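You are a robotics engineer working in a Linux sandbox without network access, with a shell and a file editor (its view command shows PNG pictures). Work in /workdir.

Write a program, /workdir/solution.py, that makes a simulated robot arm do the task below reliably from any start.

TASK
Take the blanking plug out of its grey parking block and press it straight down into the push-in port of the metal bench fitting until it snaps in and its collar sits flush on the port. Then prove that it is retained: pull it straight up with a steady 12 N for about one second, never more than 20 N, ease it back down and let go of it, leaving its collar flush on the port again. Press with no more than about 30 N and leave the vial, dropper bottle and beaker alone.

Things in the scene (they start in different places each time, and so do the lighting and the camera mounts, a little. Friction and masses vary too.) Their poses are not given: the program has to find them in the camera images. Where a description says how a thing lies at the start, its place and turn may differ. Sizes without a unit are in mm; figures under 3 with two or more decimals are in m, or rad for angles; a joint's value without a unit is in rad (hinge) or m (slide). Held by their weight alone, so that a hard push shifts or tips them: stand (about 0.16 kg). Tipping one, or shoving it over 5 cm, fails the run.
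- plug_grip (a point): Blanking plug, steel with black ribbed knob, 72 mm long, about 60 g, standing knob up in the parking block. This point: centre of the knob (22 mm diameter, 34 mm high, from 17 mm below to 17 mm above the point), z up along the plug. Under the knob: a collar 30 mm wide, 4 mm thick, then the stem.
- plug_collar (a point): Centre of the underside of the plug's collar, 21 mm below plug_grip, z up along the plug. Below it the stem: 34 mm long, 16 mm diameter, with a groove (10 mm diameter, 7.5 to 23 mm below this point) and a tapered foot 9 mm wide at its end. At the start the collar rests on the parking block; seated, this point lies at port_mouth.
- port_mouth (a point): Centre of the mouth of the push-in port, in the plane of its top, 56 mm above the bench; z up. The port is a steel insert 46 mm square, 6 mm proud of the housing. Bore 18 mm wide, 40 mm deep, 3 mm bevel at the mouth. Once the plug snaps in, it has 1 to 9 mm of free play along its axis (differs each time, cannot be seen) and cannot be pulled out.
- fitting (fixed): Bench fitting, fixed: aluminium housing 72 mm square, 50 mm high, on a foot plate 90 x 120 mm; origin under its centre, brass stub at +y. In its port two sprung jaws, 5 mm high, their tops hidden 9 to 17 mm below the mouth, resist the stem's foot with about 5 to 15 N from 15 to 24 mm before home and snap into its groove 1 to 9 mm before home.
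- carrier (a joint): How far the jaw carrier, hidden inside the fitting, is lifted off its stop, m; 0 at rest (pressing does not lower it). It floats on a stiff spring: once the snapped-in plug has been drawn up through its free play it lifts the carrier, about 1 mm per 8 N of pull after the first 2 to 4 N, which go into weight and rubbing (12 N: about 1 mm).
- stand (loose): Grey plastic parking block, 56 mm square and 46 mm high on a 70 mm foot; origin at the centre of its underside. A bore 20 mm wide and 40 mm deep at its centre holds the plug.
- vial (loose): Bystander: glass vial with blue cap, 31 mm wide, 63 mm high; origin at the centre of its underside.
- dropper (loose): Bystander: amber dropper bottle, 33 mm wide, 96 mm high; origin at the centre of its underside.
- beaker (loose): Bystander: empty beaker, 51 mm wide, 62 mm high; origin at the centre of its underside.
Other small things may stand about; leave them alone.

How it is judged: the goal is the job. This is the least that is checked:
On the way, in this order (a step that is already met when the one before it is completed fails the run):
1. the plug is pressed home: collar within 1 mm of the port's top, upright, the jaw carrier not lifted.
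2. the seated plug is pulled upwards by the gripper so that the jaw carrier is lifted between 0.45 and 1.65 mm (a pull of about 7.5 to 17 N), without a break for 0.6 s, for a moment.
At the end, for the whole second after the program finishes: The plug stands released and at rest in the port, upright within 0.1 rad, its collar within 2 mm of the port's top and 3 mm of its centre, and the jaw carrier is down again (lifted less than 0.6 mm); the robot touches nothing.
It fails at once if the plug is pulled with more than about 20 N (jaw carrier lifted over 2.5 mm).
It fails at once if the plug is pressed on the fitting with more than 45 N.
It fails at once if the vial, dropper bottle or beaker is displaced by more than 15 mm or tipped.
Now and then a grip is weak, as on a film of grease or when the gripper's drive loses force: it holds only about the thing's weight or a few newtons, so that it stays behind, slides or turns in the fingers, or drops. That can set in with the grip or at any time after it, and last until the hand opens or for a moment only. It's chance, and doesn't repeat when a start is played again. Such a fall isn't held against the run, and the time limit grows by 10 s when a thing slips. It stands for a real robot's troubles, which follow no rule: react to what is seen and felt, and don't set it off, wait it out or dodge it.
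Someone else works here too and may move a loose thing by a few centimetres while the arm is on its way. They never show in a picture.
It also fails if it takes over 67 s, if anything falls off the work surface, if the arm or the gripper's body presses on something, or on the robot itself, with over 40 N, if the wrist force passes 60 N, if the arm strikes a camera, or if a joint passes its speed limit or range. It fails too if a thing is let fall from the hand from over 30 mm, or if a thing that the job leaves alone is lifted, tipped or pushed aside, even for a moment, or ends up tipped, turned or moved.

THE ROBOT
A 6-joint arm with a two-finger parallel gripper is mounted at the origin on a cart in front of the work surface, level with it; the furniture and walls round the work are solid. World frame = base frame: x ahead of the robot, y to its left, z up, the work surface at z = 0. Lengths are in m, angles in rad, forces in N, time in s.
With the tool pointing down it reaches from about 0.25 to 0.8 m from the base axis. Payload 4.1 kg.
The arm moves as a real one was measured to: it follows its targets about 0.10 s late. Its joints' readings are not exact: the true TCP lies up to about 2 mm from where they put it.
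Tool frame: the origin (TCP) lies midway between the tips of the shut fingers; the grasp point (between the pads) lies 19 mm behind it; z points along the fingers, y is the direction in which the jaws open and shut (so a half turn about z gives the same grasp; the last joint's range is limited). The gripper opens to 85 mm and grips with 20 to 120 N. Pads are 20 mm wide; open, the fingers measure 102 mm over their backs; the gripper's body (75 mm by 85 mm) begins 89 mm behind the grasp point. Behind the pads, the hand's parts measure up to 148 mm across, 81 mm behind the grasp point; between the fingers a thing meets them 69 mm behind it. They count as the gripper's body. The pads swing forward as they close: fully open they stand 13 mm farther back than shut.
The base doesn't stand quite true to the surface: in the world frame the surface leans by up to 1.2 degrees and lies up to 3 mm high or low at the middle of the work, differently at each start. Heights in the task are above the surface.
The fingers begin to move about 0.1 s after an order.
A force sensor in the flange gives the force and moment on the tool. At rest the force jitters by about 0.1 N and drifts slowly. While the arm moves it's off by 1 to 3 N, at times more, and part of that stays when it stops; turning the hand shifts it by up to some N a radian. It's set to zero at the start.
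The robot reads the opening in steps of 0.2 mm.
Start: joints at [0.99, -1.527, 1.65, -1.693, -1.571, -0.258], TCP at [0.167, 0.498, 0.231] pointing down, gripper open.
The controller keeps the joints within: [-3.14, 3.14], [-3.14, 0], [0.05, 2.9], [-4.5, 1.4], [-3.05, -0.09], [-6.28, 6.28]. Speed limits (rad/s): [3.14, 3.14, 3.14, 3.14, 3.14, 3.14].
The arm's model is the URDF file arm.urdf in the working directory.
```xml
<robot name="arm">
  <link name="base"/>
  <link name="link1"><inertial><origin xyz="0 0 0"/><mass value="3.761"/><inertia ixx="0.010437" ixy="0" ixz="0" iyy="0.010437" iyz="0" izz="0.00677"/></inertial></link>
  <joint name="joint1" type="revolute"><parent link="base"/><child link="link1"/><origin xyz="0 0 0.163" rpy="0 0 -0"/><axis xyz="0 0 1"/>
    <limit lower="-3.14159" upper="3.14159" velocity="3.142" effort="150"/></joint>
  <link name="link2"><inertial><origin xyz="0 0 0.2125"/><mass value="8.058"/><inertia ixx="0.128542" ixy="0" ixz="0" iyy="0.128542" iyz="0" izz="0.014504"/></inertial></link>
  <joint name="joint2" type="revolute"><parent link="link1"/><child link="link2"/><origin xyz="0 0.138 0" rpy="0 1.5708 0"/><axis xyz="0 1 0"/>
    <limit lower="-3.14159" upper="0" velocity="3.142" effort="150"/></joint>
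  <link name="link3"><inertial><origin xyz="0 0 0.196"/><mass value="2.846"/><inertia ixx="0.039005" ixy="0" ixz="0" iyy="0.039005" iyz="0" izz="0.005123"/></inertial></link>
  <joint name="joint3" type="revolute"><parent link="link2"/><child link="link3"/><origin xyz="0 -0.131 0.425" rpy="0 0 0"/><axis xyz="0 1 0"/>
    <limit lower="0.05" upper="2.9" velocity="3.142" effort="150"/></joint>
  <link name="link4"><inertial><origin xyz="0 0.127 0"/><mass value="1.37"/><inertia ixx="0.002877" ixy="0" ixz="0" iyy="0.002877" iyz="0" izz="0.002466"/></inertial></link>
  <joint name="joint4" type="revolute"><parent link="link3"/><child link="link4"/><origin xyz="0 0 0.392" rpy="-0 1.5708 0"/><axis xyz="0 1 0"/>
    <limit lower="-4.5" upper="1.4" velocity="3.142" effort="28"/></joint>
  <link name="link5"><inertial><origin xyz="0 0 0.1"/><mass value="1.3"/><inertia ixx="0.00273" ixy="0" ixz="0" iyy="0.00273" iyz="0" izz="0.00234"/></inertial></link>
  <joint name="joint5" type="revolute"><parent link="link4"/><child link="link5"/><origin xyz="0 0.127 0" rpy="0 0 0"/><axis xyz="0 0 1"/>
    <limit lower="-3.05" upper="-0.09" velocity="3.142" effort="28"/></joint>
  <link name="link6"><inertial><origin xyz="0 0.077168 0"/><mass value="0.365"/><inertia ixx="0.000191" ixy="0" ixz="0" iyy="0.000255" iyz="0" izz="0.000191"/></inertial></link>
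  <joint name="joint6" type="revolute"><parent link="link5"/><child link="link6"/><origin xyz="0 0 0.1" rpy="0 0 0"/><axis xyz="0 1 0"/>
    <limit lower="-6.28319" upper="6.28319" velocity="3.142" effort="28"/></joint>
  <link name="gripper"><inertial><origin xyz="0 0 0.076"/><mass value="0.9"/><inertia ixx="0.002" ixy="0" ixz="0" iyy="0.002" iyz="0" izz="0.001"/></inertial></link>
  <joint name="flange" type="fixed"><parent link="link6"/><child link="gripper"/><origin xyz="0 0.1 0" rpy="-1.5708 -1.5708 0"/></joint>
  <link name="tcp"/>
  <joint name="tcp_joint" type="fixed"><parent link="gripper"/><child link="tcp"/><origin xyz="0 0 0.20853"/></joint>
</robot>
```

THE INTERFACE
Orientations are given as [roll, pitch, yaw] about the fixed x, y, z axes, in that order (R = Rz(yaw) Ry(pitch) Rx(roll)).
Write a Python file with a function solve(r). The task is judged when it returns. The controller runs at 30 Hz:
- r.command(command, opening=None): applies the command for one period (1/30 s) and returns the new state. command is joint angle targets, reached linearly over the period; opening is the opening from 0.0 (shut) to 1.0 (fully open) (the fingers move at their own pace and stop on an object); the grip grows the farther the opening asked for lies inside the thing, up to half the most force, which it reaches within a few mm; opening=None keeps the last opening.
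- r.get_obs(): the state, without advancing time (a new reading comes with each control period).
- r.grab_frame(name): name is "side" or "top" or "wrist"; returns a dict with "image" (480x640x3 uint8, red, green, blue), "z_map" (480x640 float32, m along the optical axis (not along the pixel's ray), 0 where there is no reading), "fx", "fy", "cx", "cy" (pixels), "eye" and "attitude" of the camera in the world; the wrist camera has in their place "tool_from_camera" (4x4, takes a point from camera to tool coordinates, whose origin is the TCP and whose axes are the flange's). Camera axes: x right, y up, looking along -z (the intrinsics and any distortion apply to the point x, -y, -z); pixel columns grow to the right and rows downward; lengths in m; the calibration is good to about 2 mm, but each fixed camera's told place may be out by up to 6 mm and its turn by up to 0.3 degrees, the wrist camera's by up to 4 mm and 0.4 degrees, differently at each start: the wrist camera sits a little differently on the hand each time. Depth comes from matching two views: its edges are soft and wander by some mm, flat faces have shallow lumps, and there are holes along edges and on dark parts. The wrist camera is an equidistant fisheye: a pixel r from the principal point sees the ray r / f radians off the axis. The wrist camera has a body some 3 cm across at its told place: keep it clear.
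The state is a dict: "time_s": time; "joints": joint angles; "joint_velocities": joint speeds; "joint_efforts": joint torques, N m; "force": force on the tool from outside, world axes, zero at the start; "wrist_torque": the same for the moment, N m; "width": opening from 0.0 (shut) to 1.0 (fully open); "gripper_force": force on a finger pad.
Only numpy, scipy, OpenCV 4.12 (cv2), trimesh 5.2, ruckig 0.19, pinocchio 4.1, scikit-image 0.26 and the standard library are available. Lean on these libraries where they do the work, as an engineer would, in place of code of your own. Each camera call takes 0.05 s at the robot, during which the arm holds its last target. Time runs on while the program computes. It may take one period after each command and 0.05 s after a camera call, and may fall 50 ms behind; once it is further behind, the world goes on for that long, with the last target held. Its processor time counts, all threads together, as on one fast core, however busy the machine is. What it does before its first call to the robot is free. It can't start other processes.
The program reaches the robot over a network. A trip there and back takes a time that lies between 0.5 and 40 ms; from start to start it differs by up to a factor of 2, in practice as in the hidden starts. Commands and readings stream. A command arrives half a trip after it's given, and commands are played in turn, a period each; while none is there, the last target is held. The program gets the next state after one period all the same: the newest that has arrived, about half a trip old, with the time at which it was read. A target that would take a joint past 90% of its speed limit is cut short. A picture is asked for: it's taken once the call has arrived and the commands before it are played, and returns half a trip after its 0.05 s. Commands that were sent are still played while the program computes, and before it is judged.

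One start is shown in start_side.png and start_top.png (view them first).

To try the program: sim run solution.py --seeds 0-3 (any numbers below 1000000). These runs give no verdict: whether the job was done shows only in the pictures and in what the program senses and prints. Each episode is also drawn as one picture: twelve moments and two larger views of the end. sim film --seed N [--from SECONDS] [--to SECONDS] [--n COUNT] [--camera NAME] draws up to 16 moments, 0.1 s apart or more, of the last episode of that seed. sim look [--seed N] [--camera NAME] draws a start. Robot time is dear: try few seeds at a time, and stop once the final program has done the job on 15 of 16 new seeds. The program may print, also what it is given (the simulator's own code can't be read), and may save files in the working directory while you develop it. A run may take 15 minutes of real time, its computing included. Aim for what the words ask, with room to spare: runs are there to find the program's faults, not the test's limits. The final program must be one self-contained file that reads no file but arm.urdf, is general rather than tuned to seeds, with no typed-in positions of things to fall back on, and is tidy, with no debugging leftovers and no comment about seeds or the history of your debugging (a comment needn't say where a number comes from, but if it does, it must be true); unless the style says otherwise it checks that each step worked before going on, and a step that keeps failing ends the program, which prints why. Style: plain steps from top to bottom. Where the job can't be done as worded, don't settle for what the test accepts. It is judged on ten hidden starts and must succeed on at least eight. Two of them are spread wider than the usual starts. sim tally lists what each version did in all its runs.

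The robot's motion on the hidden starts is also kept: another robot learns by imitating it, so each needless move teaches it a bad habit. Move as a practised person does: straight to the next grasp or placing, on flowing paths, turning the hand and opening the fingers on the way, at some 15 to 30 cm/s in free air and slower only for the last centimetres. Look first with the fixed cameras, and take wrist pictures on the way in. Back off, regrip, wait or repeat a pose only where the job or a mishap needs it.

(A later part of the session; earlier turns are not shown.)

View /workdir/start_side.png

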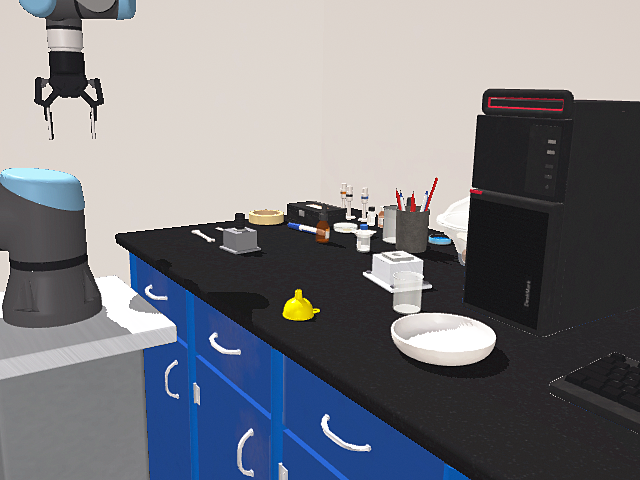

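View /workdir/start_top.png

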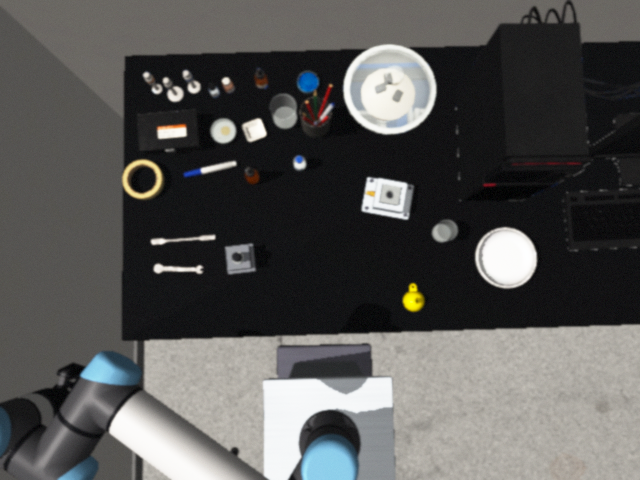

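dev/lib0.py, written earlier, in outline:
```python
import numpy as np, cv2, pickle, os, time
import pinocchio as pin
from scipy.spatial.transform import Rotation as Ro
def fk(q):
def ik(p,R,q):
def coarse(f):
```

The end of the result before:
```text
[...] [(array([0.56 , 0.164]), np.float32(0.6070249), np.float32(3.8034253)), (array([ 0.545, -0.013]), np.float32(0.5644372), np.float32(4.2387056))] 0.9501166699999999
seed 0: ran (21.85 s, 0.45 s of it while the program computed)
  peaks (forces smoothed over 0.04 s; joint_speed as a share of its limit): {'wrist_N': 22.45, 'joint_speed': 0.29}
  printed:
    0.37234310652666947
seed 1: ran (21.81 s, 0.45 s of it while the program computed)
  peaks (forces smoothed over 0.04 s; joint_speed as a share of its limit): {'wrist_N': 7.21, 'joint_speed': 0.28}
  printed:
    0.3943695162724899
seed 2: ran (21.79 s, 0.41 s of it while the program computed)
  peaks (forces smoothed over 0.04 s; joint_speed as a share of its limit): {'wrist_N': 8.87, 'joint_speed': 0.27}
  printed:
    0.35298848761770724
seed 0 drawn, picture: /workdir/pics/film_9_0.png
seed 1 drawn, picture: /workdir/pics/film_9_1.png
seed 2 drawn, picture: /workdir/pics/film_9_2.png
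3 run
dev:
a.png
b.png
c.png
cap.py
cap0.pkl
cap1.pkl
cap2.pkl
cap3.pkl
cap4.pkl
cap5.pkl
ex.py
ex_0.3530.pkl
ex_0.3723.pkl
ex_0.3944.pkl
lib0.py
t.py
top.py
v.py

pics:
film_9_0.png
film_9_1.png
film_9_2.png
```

```bash
cd /workdir; cat > dev/v2.py <<'E'
import pickle,numpy as np,cv2,sys
d=pickle.load(open('dev/ex_0.3723.pkl','rb'))
ims=[]
for n,f,o,t0,k in d['fr']:
    im=f['image'][...,::-1].copy();cv2.putText(im,n,(10,30),0,1,(0,0,255),2);ims.append(im);print(n,t0,o['time_s'],o['width'],o['gripper_force'],o['force'])
ims=[ims[i] for i in(0,1,2,8,9,6,11,12,13)]
cv2.imwrite('dev/a.png',np.vstack([np.hstack(ims[i:i+3]) for i in(0,3,6)]))
E
python3 dev/v2.py; python3 -c "import matplotlib"
```

View /workdir/dev/a.png

View /workdir/pics/film_9_0.png

```text
s200 2.9 2.9667 0.5488290398126464 0.0 [-0.38412932  0.37973006  0.13771304]
s140 4.0 4.0583 0.5488290398126464 0.0 [-0.17389661  0.1355485   0.2754698 ]
s100 5.0917 5.1583 0.5488290398126464 0.0 [-0.48630194  0.0104319   0.04241198]
off 6.1917 6.2583 0.5488290398126464 0.0 [ 0.19451443  0.00497328 -0.46037195]
mov 6.6583 6.725 0.5488290398126464 0.0 [ 2.50581767 -2.07770606  0.44246999]
off2 7.4583 7.525 0.5488290398126464 0.0 [-0.08249856  0.37610759 -0.39597507]
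f140 9.3583 9.4167 0.5488290398126464 0.0 [ 0.11786494  0.23363095 -0.16396603]
f90 10.55 10.6167 0.5488290398126464 0.0 [-0.15706986  0.0522813   0.50466284]
s50 13.8167 13.8833 0.5488290398126464 0.0 [0.0045224  0.1032062  0.02207386]
grip 14.8833 14.95 0.27693208430913346 60.541957319239806 [-4.86640538 -0.07574267 19.94036544]
lift 16.4833 16.55 0.2744145199063232 59.28865134716034 [-0.39000918  0.38378261 -0.88627248]
h150 18.3833 18.45 0.2744145199063232 59.28796112537384 [ 0.03730064  0.27742816 -0.86513633]
h110 19.5833 19.65 0.2744145199063232 59.29001212120056 [-0.3096374   0.01521956 -0.59296858]
h98 20.4833 20.5417 0.2744145199063232 59.290468990802765 [-0.11592513 -0.12258519 -0.25041479]
Traceback (most recent call last):
  File "<string>", line 1, in <module>
    import matplotlib
ModuleNotFoundError: No module named 'matplotlib'
```

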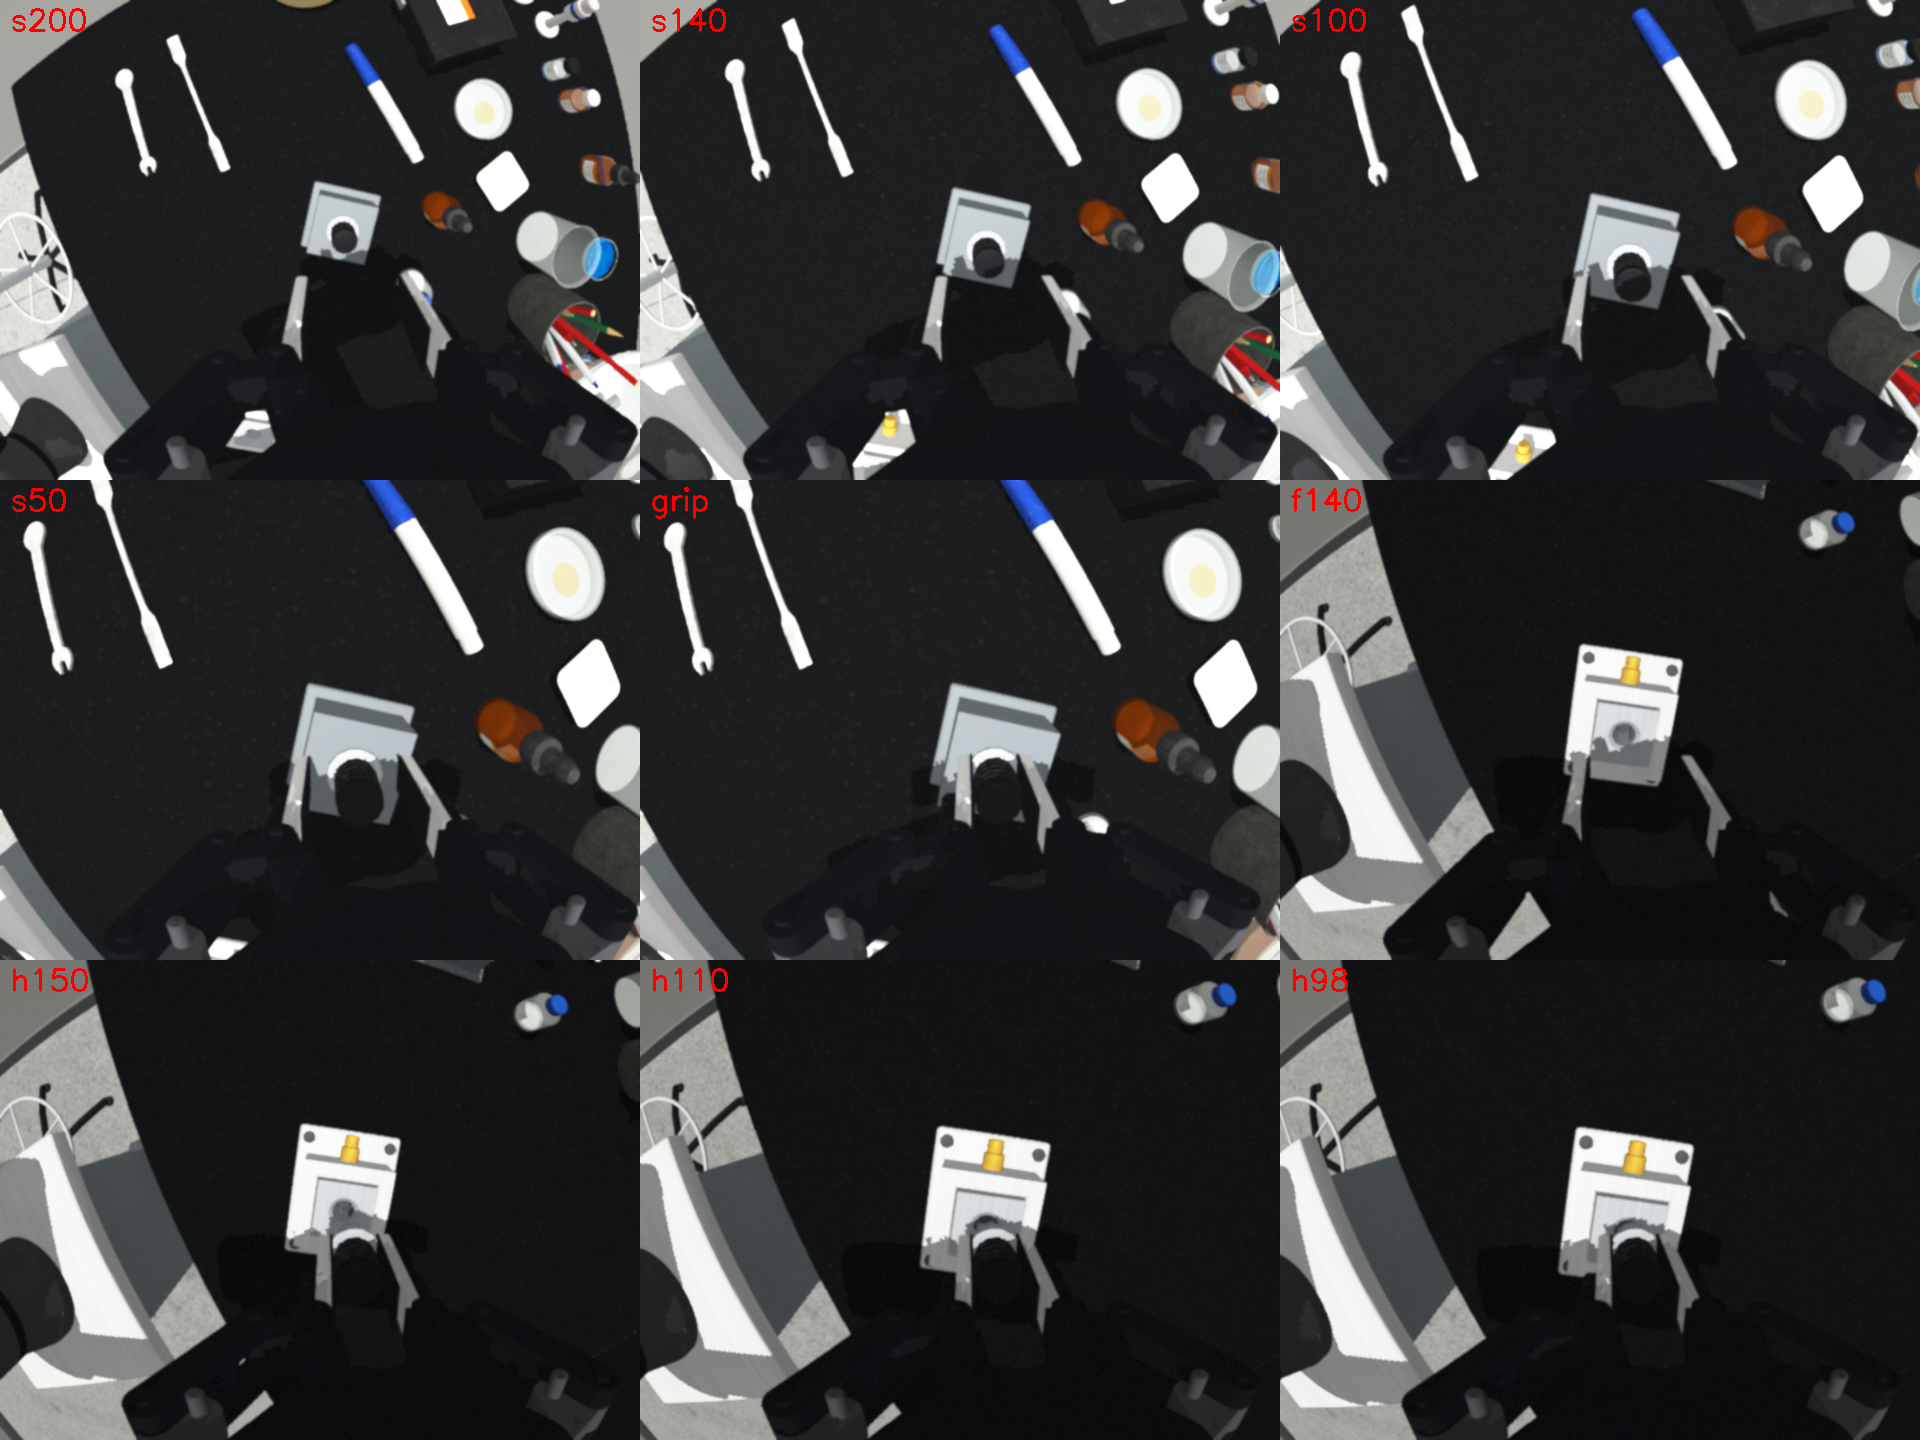

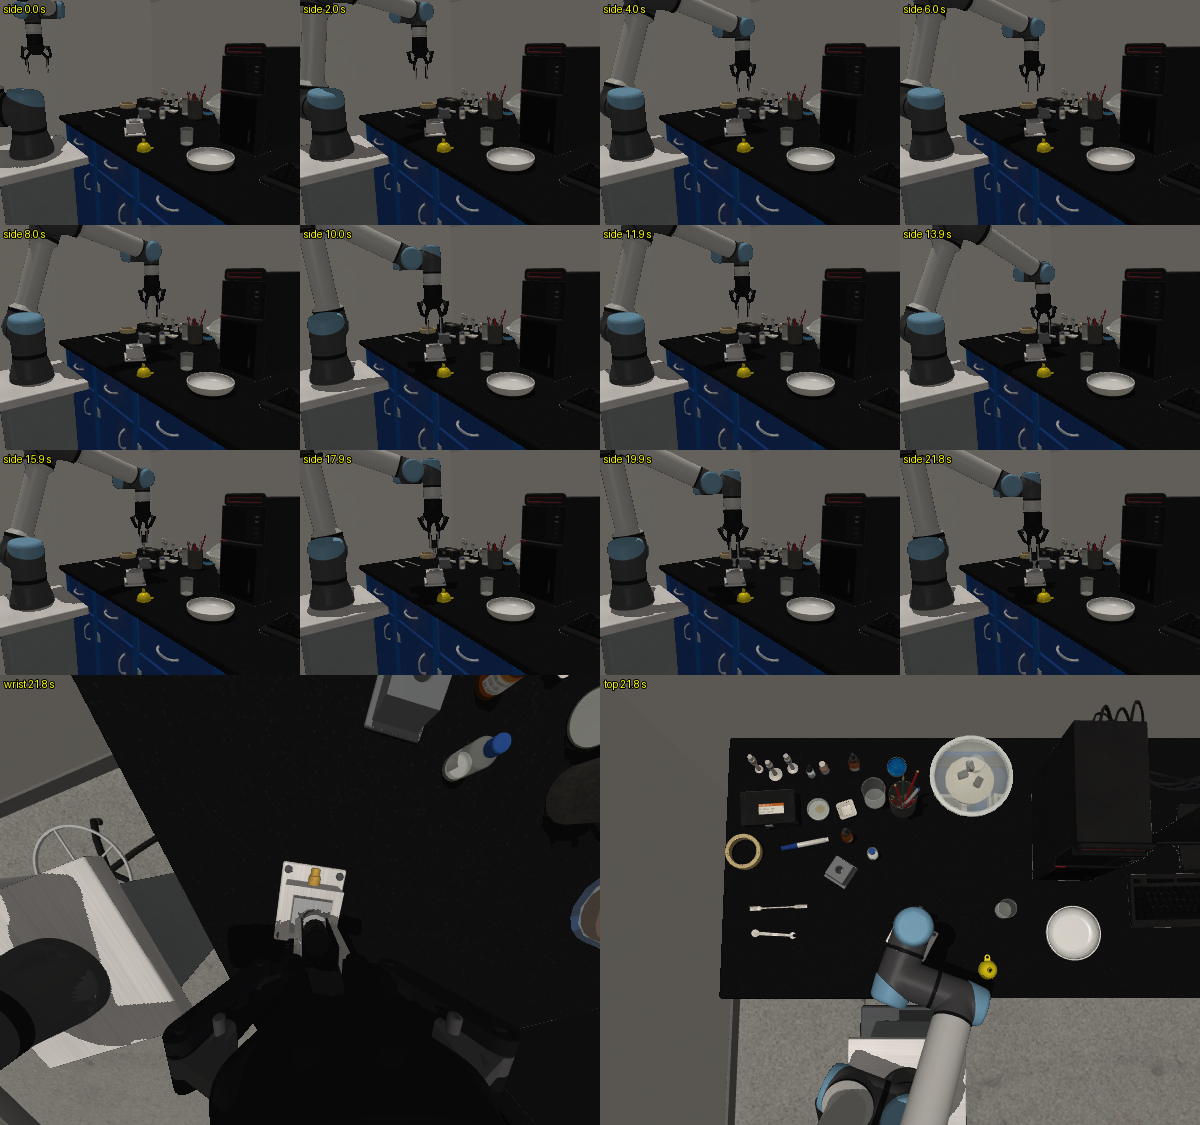

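```bash
cd /workdir; cat > dev/v2.py <<'E'
import sys;sys.path.insert(0,'dev')
from lib0 import *
import glob
def rays(f):
    v,u=np.mgrid[:480,:640];x=(u-f['cx'])/f['fx'];y=(v-f['cy'])/f['fy'];th=np.hypot(x,y);k=np.tan(th)/th
    return np.stack([x*k,-y*k,-np.ones_like(x)],-1)
rows=[]
for fn in sorted(glob.glob('dev/ex_*.pkl')):
    d=pickle.load(open(fn,'rb'));a=[];b=[]
    for i in (1,8,10,6,11):
        n,f,o,t0,k=d['fr'][i];T=fk(o['joints'])@f['tool_from_camera']
        P=(rays(f)*f['z_map'][...,None])@T[:3,:3].T+T[:3,3]
        z0=0 if n!='lift' else .1
        h=cv2.applyColorMap(np.clip((P[...,2]-z0+.01)/.11*255,0,255).astype('u1'),cv2.COLORMAP_TURBO);h[f['z_map']==0]=0
        s=np.s_[200:360,265:455]
        g=(255*(f['image'][...,::-1][s]/255)**.6).astype('u1')
        a.append(g);b.append(h[s])
    rows+= [np.hstack(a),np.hstack(b)]
    print([ (n,np.round(o['force'],1).tolist(),round(o['width']*85,1)) for n,f,o,_,_ in d['fr'][8:]])
cv2.imwrite('dev/a.png',cv2.resize(np.vstack(rows),None,fx=2,fy=2,interpolation=cv2.INTER_CUBIC))
E
python3 dev/v2.py
```

View /workdir/dev/a.png

```text
[('s50', [-0.2, -0.0, 0.6], 46.7), ('grip', [-1.1, -0.2, 7.3], 23.1), ('lift', [0.5, -0.3, -1.0], 23.1), ('h150', [0.4, 0.4, -0.3], 23.1), ('h110', [-0.1, -0.3, -0.2], 23.1), ('h98', [-0.3, -0.1, -0.5], 23.1)]
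[('s50', [0.0, 0.1, 0.0], 46.7), ('grip', [-4.9, -0.1, 19.9], 23.5), ('lift', [-0.4, 0.4, -0.9], 23.3), ('h150', [0.0, 0.3, -0.9], 23.3), ('h110', [-0.3, 0.0, -0.6], 23.3), ('h98', [-0.1, -0.1, -0.3], 23.3)]
[('s50', [0.5, 0.6, 0.4], 46.7), ('grip', [-0.1, 0.3, 6.0], 18.4), ('lift', [0.1, 0.1, -1.1], 18.4), ('h150', [0.0, 0.3, -0.5], 18.4), ('h110', [0.4, 0.1, -0.2], 18.4), ('h98', [0.3, 0.3, -0.4], 18.4)]
```

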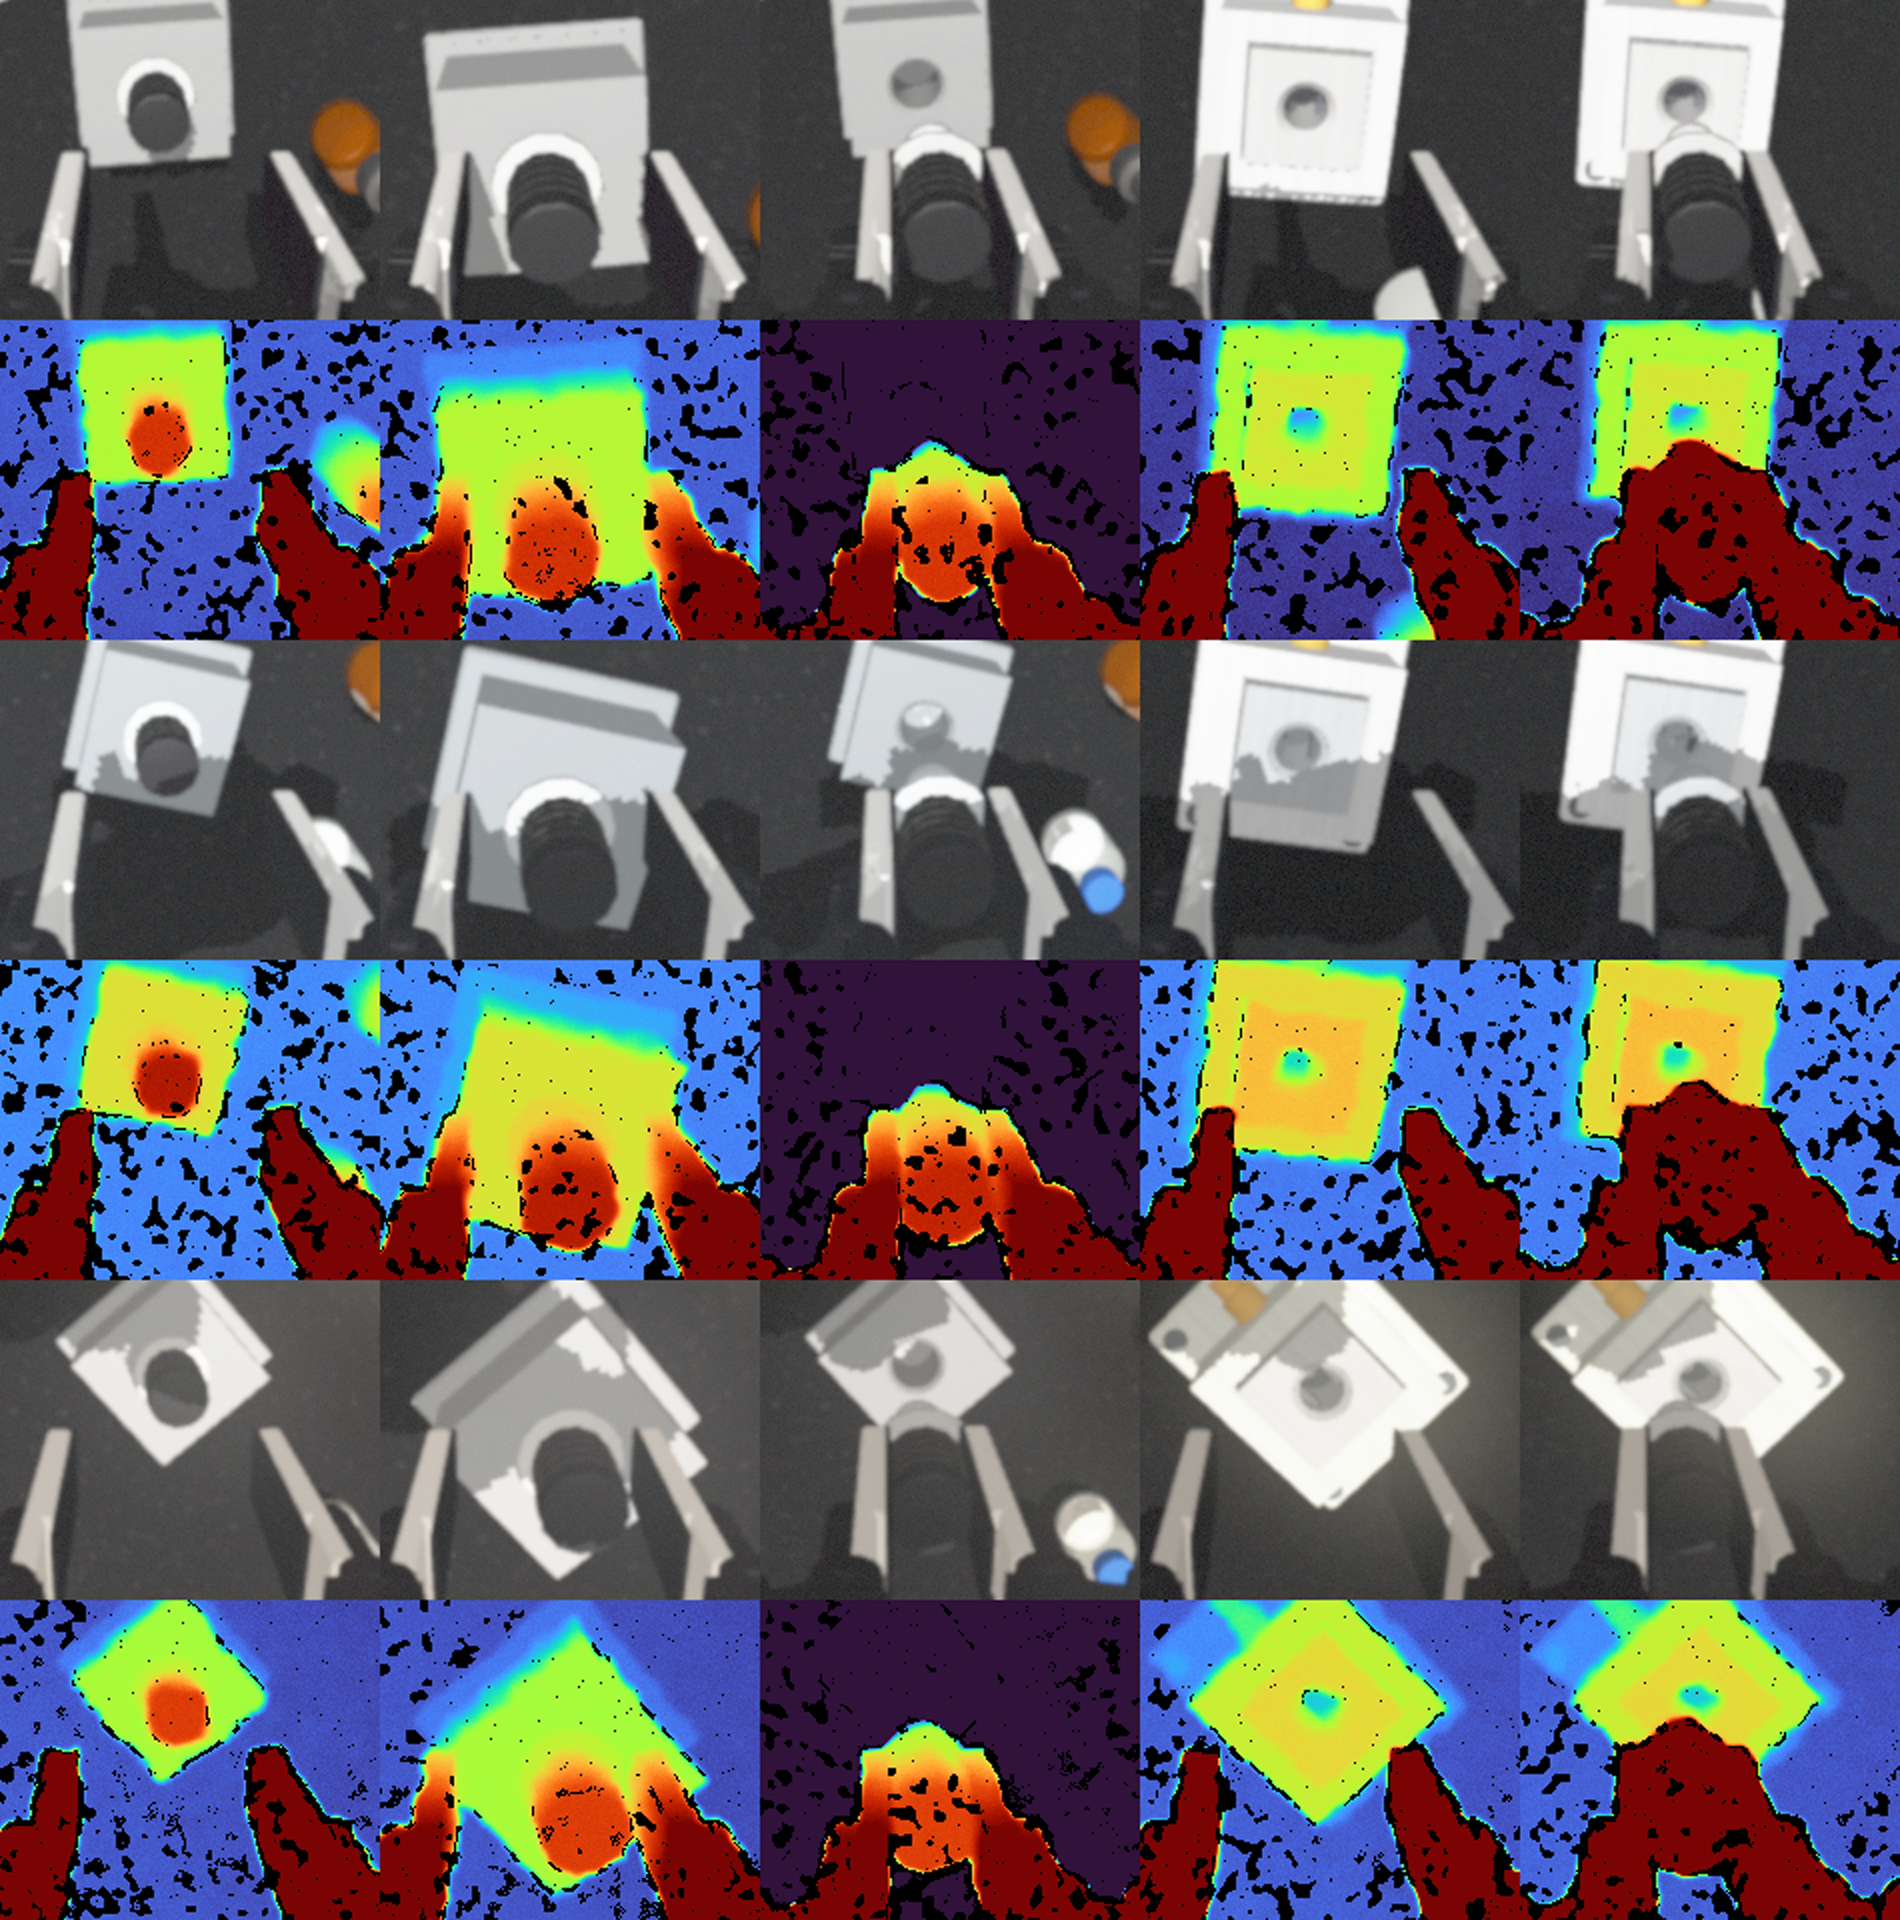

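```bash
cd /workdir; cat > dev/v3.py <<'E'
import sys;sys.path.insert(0,'dev')
from lib0 import *
import glob
np.set_printoptions(precision=2,suppress=True,linewidth=150)
def rays(f):
    v,u=np.mgrid[:480,:640];x=(u-f['cx'])/f['fx'];y=(v-f['cy'])/f['fy'];th=np.hypot(x,y);k=np.tan(th)/th
    return np.stack([x*k,-y*k,-np.ones_like(x)],-1)
ims=[]
for fn in sorted(glob.glob('dev/ex_*.pkl')):
    d=pickle.load(open(fn,'rb'));print(fn,d['c']*1e3)
    k=d['fr'][8][4]
    for p,m,o in d['log'][k:k+44:2]: print('  ',o['time_s'],round(o['width']*85,1),round(o['gripper_force'],1),o['force'],(m-p)*1e3)
    for i in (0,1,2,8,6,7,11):
        n,f,o,t0,k=d['fr'][i];T=fk(o['joints'])@f['tool_from_camera']
        P=(rays(f)*f['z_map'][...,None])@T[:3,:3].T+T[:3,3];c0=d['s'] if n[0]=='s' else d['f']
        r=np.hypot(*(P[...,:2]-c0).transpose(2,0,1));ok=(f['z_map']>0)
        Q=P[ok&(r<.2)&(abs(P[...,2])<.03)];A=np.c_[Q[:,:2]-c0,np.ones(len(Q))];kk=np.ones(len(Q),bool)
        for t in(.01,.005,.003,.002):
            c=np.linalg.lstsq(A[kk],Q[kk,2],rcond=None)[0];kk=abs(A@c-Q[:,2])<t
        print(n,c*1e3,np.median(P[ok&(r>.018)&(r<.022)&(P[...,2]<.075)&(P[...,2]>.03)][:,2])*1e3)
    n,f,o,t0,k=d['fr'][10]
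    ims.append(np.hstack([cv2.resize((255*(d['fr'][j][1]['image'][240:390,280:440,::-1]/255)**.5).astype('u1'),None,fx=4,fy=4,interpolation=2) for j in (8,9,10)]))
cv2.imwrite('dev/a.png',np.vstack(ims))
L=d['log'];
for p,m,o in L[:75:3]: print(o['time_s'],p*1e3,m*1e3,o['force'])
E
python3 dev/v3.py
```

View /workdir/dev/a.png

```text
dev/ex_0.3530.pkl [ 5.81 15.19 -0.3 ]
   13.8667 46.7 0.0 [ 0.1  -0.1   0.37] [ 0.01 -0.02  0.01]
   13.9333 46.7 0.0 [ 0.05 -0.31  0.09] [0.01 0.   0.  ]
   14.0 39.6 0.0 [-0.03 -0.36  0.12] [-0.01  0.03 -0.02]
   14.0667 29.7 1.3 [-1.84  0.53  0.99] [-0.03  0.   -0.03]
   14.1333 23.1 60.0 [-1.13 -0.51  7.39] [0.32 0.07 0.58]
   14.2 23.1 59.7 [-1.29 -0.48  7.05] [0.34 0.02 0.58]
   14.2667 23.1 59.7 [-1.34 -0.2   7.2 ] [0.37 0.05 0.57]
   14.3333 23.1 59.7 [-1.28 -0.12  7.4 ] [0.34 0.06 0.61]
   14.4 23.1 59.7 [-1.16 -0.41  7.04] [0.34 0.04 0.56]
   14.4667 23.1 59.7 [-1.37 -0.14  7.28] [0.32 0.06 0.57]
   14.5333 23.1 59.7 [-1.26 -0.21  6.94] [0.34 0.06 0.59]
   14.6 23.1 59.7 [-1.06 -0.38  7.05] [0.35 0.05 0.59]
   14.6667 23.1 59.7 [-0.93 -0.01  7.35] [0.35 0.05 0.6 ]
   14.7333 23.1 59.7 [-1.39 -0.31  7.27] [0.33 0.06 0.6 ]
   14.8 23.1 59.7 [-1.24 -0.4   6.97] [0.34 0.07 0.6 ]
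   14.9333 23.1 59.7 [-0.93 -0.21  6.83] [0.35 0.05 0.58]
   15.0 23.1 59.6 [-0.68  0.01  6.13] [0.34 0.07 0.09]
   15.0667 23.1 59.3 [0.01 0.28 0.11] [ 0.2   0.05 -1.41]
   15.1333 23.1 59.3 [-0.24 -0.09 -0.64] [-0.09 -0.03 -3.8 ]
   15.2 23.1 59.3 [ 0.22  0.43 -1.44] [-0.17 -0.03 -6.38]
   15.2667 23.1 59.3 [-0.44 -0.3  -1.64] [-0.19 -0.   -8.9 ]
   15.3333 23.1 59.3 [-0.35  0.41 -0.94] [ -0.19  -0.03 -11.23]
s200 [ 8.02 14.57  1.97] 48.12718131843341
s140 [ 7.69 14.31  2.09] 48.21302487726317
s100 [ 7.91 14.32  2.17] 48.32718376587515
s50 [ 7.9  14.39  2.31] 48.58055330442293
f140 [ 7.77 11.87 -2.74] 51.938548741788296
f90 [ 7.94 11.64 -2.61] 52.25938471574923
h150 [ 7.95 12.02 -2.74] 52.07512654345597
dev/ex_0.3723.pkl [0.4  9.95 9.93]
   13.9167 46.7 0.0 [-0.37  0.19  0.24] [ 0.    0.02 -0.01]
   13.9833 46.7 0.0 [-0.11  0.14  0.39] [0.02 0.03 0.04]
   14.05 40.9 8.4 [-6.13  1.07 14.02] [0.01 0.02 0.05]
   14.1167 31.0 10.6 [-4.54  1.24 17.98] [0.38 0.28 0.92]
   14.1833 23.5 60.7 [-5.37  0.06 18.78] [0.85 0.23 1.7 ]
   14.25 23.5 60.6 [-4.88 -0.07 20.42] [0.84 0.21 1.74]
   14.3167 23.5 60.5 [-4.9   0.05 20.28] [0.81 0.23 1.71]
   14.3833 23.5 60.5 [-4.86 -0.12 19.87] [0.81 0.21 1.7 ]
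   14.45 23.5 60.5 [-4.93 -0.18 20.2 ] [0.83 0.21 1.72]
   14.5167 23.5 60.5 [-4.98 -0.01 20.07] [0.84 0.22 1.75]
   14.5833 23.5 60.5 [-4.63  0.19 19.89] [0.84 0.22 1.74]
   14.65 23.5 60.5 [-4.82 -0.11 20.08] [0.85 0.21 1.74]
   14.7167 23.5 60.5 [-4.67 -0.23 20.28] [0.84 0.2  1.72]
   14.7833 23.5 60.5 [-4.89 -0.05 20.16] [0.83 0.25 1.72]
   14.85 23.5 60.5 [-4.76 -0.31 20.26] [0.84 0.22 1.75]
   14.9833 23.5 60.5 [-4.87 -0.01 20.11] [0.84 0.17 1.7 ]
   15.05 23.5 60.3 [-4.36 -0.13 19.56] [0.82 0.2  1.22]
   15.1167 23.5 58.8 [-1.6   0.61 11.93] [ 0.71  0.21 -0.36]
   15.1833 23.3 59.3 [ 0.13  0.42 -0.76] [ 0.44  0.13 -3.19]
   15.25 23.3 59.3 [ 0.4   0.32 -1.6 ] [-0.07 -0.04 -6.57]
   15.3167 23.3 59.3 [-0.04 -0.04 -1.86] [-0.13 -0.04 -9.49]
   15.3833 23.3 59.3 [-0.26 -0.5  -1.69] [ -0.16  -0.04 -12.06]
s200 [-3.81 12.77 10.38] 55.919062671913046
s140 [-3.77 12.65  9.74] 55.405036725563264
s100 [-3.85 12.58  9.35] 54.97668287627422
s50 [-3.94 12.37  8.8 ] 54.50474714775069
f140 [-4.55 11.13  7.39] 62.36272406861504
f90 [-4.43 10.81  6.92] 61.92269329550187
h150 [-4.68 10.9   7.52] 62.398795788536134
dev/ex_0.3944.pkl [-14.27   1.64  12.12]
   13.9 46.7 0.0 [0.29 0.56 0.43] [-0.   -0.02 -0.01]
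   13.9667 46.7 0.0 [0.06 0.23 0.17] [0.02 0.03 0.03]
   14.0333 39.6 0.0 [0.43 0.68 0.16] [-0.02  0.02 -0.01]
   14.1 29.7 0.1 [ 0.42 -0.28  1.41] [ 0.2  -0.03  0.14]
   14.1667 20.1 29.5 [-1.07 -0.35 13.53] [ 0.21 -0.03  0.2 ]
   14.2333 18.4 61.1 [0.18 0.11 5.97] [0.35 0.   0.49]
   14.3 18.4 61.1 [0.16 0.12 5.95] [ 0.36 -0.    0.53]
   14.3667 18.4 61.1 [-0.01  0.14  5.75] [0.33 0.05 0.51]
   14.4333 18.4 61.1 [0.08 0.08 5.68] [0.32 0.05 0.51]
   14.5 18.4 61.1 [-0.03  0.32  5.72] [0.36 0.04 0.53]
   14.5667 18.4 61.1 [-0.3  -0.07  6.01] [0.35 0.01 0.52]
   14.6333 18.4 61.1 [ 0.24 -0.34  5.77] [0.34 0.05 0.52]
   14.7 18.4 61.1 [0.36 0.21 5.96] [0.34 0.05 0.51]
   14.7667 18.4 61.1 [0.17 0.2  6.01] [0.35 0.02 0.52]
   14.8333 18.4 61.1 [0.04 0.13 5.94] [0.33 0.02 0.51]
   14.9667 18.4 61.1 [0.02 0.19 5.79] [0.34 0.01 0.48]
   15.0333 18.4 61.0 [0.31 0.13 5.17] [0.36 0.02 0.05]
   15.1 18.4 60.5 [ 0.48 -0.25 -0.09] [ 0.17  0.   -1.48]
   15.1667 18.4 60.5 [ 0.45 -0.01 -1.16] [-0.1  -0.01 -3.86]
   15.2333 18.4 60.5 [ 0.28  0.37 -1.67] [-0.1  -0.02 -6.33]
   15.3 18.4 60.5 [-0.16  0.48 -1.86] [-0.14 -0.03 -8.89]
   15.3667 18.4 60.5 [ 0.88 -0.51 -1.06] [ -0.14  -0.04 -11.22]
s200 [-16.8   -1.37   0.24] 46.253225900168225
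s140 [-16.6   -1.34   0.2 ] 46.33923910429203
s100 [-16.91  -1.32   0.08] 46.13848037786936
s50 [-16.72  -1.58   0.07] 46.25412981250226
f140 [-16.57  -3.18   1.06] 54.90672494165699
f90 [-16.8   -3.23   1.  ] 54.95901124402716
h150 [-16.62  -3.16   1.1 ] 53.97416186036244
0.6 [166.55 497.87 231.14] [166.54 497.87 231.16] [-0.01 -0.13  0.12]
0.7 [167.62 497.09 231.06] [166.7  497.79 231.13] [-0.15  0.41 -0.32]
0.8 [171.9  493.98 230.73] [168.03 496.77 231.02] [-0.59  0.48 -0.16]
0.9 [180.93 487.41 230.04] [172.63 493.45 230.67] [-0.72  1.11  0.06]
1.0 [195.54 476.79 228.92] [181.92 486.72 229.95] [-0.98  0.53  0.97]
1.1 [215.95 461.94 227.35] [196.77 476.01 228.84] [-1.69  0.85 -0.15]
1.2 [241.88 443.09 225.36] [217.35 461.13 227.27] [-0.97  0.95 -0.31]
1.3 [272.61 420.74 223.  ] [243.44 442.32 225.31] [-1.24  0.78  1.48]
1.4 [307.08 395.67 220.35] [274.21 420.12 222.97] [ 0.05  0.99 -0.36]
1.5 [344.   368.82 217.51] [308.65 395.22 220.34] [-0.59  0.47 -0.44]
1.6 [381.93 341.23 214.6 ] [345.46 368.51 217.52] [-1.2   2.01 -1.19]
1.7 [419.35 314.01 211.73] [383.17 341.11 214.63] [-1.13 -0.26 -0.55]
1.8 [454.8  288.24 209.  ] [420.32 314.03 211.78] [-0.81  1.09  1.22]
1.9 [486.9  264.89 206.54] [455.49 288.33 209.07] [0.78 0.51 0.92]
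2.0 [514.53 244.8  204.41] [487.3  265.05 206.55] [ 0.43  0.22 -0.54]
2.1 [536.84 228.57 202.7 ] [514.6  244.98 204.4 ] [0.47 0.22 0.03]
2.2 [553.38 216.54 201.43] [536.7  228.78 202.62] [ 1.29  0.43 -0.91]
2.3 [564.21 208.67 200.6 ] [553.07 216.78 201.35] [1.28 0.31 0.04]
2.4 [569.94 204.5  200.16] [563.78 208.9  200.49] [ 0.52 -0.3   0.58]
2.5 [571.86 203.1  200.01] [569.53 204.7  200.09] [ 0.31  0.33 -0.12]
2.6 [572. 203. 200.] [571.64 203.23 199.94] [-0.06  0.38 -0.39]
2.7 [572. 203. 200.] [571.97 203.   199.99] [-0.33  0.62  0.03]
2.8 [572. 203. 200.] [572.03 202.97 199.98] [-0.29  0.58 -0.17]
2.9 [572. 203. 200.] [572.01 203.01 200.03] [-0.3   0.57 -0.4 ]
3.0583 [572.  203.  198.6] [572.01 203.   199.92] [-0.11  0.4   0.13]
```

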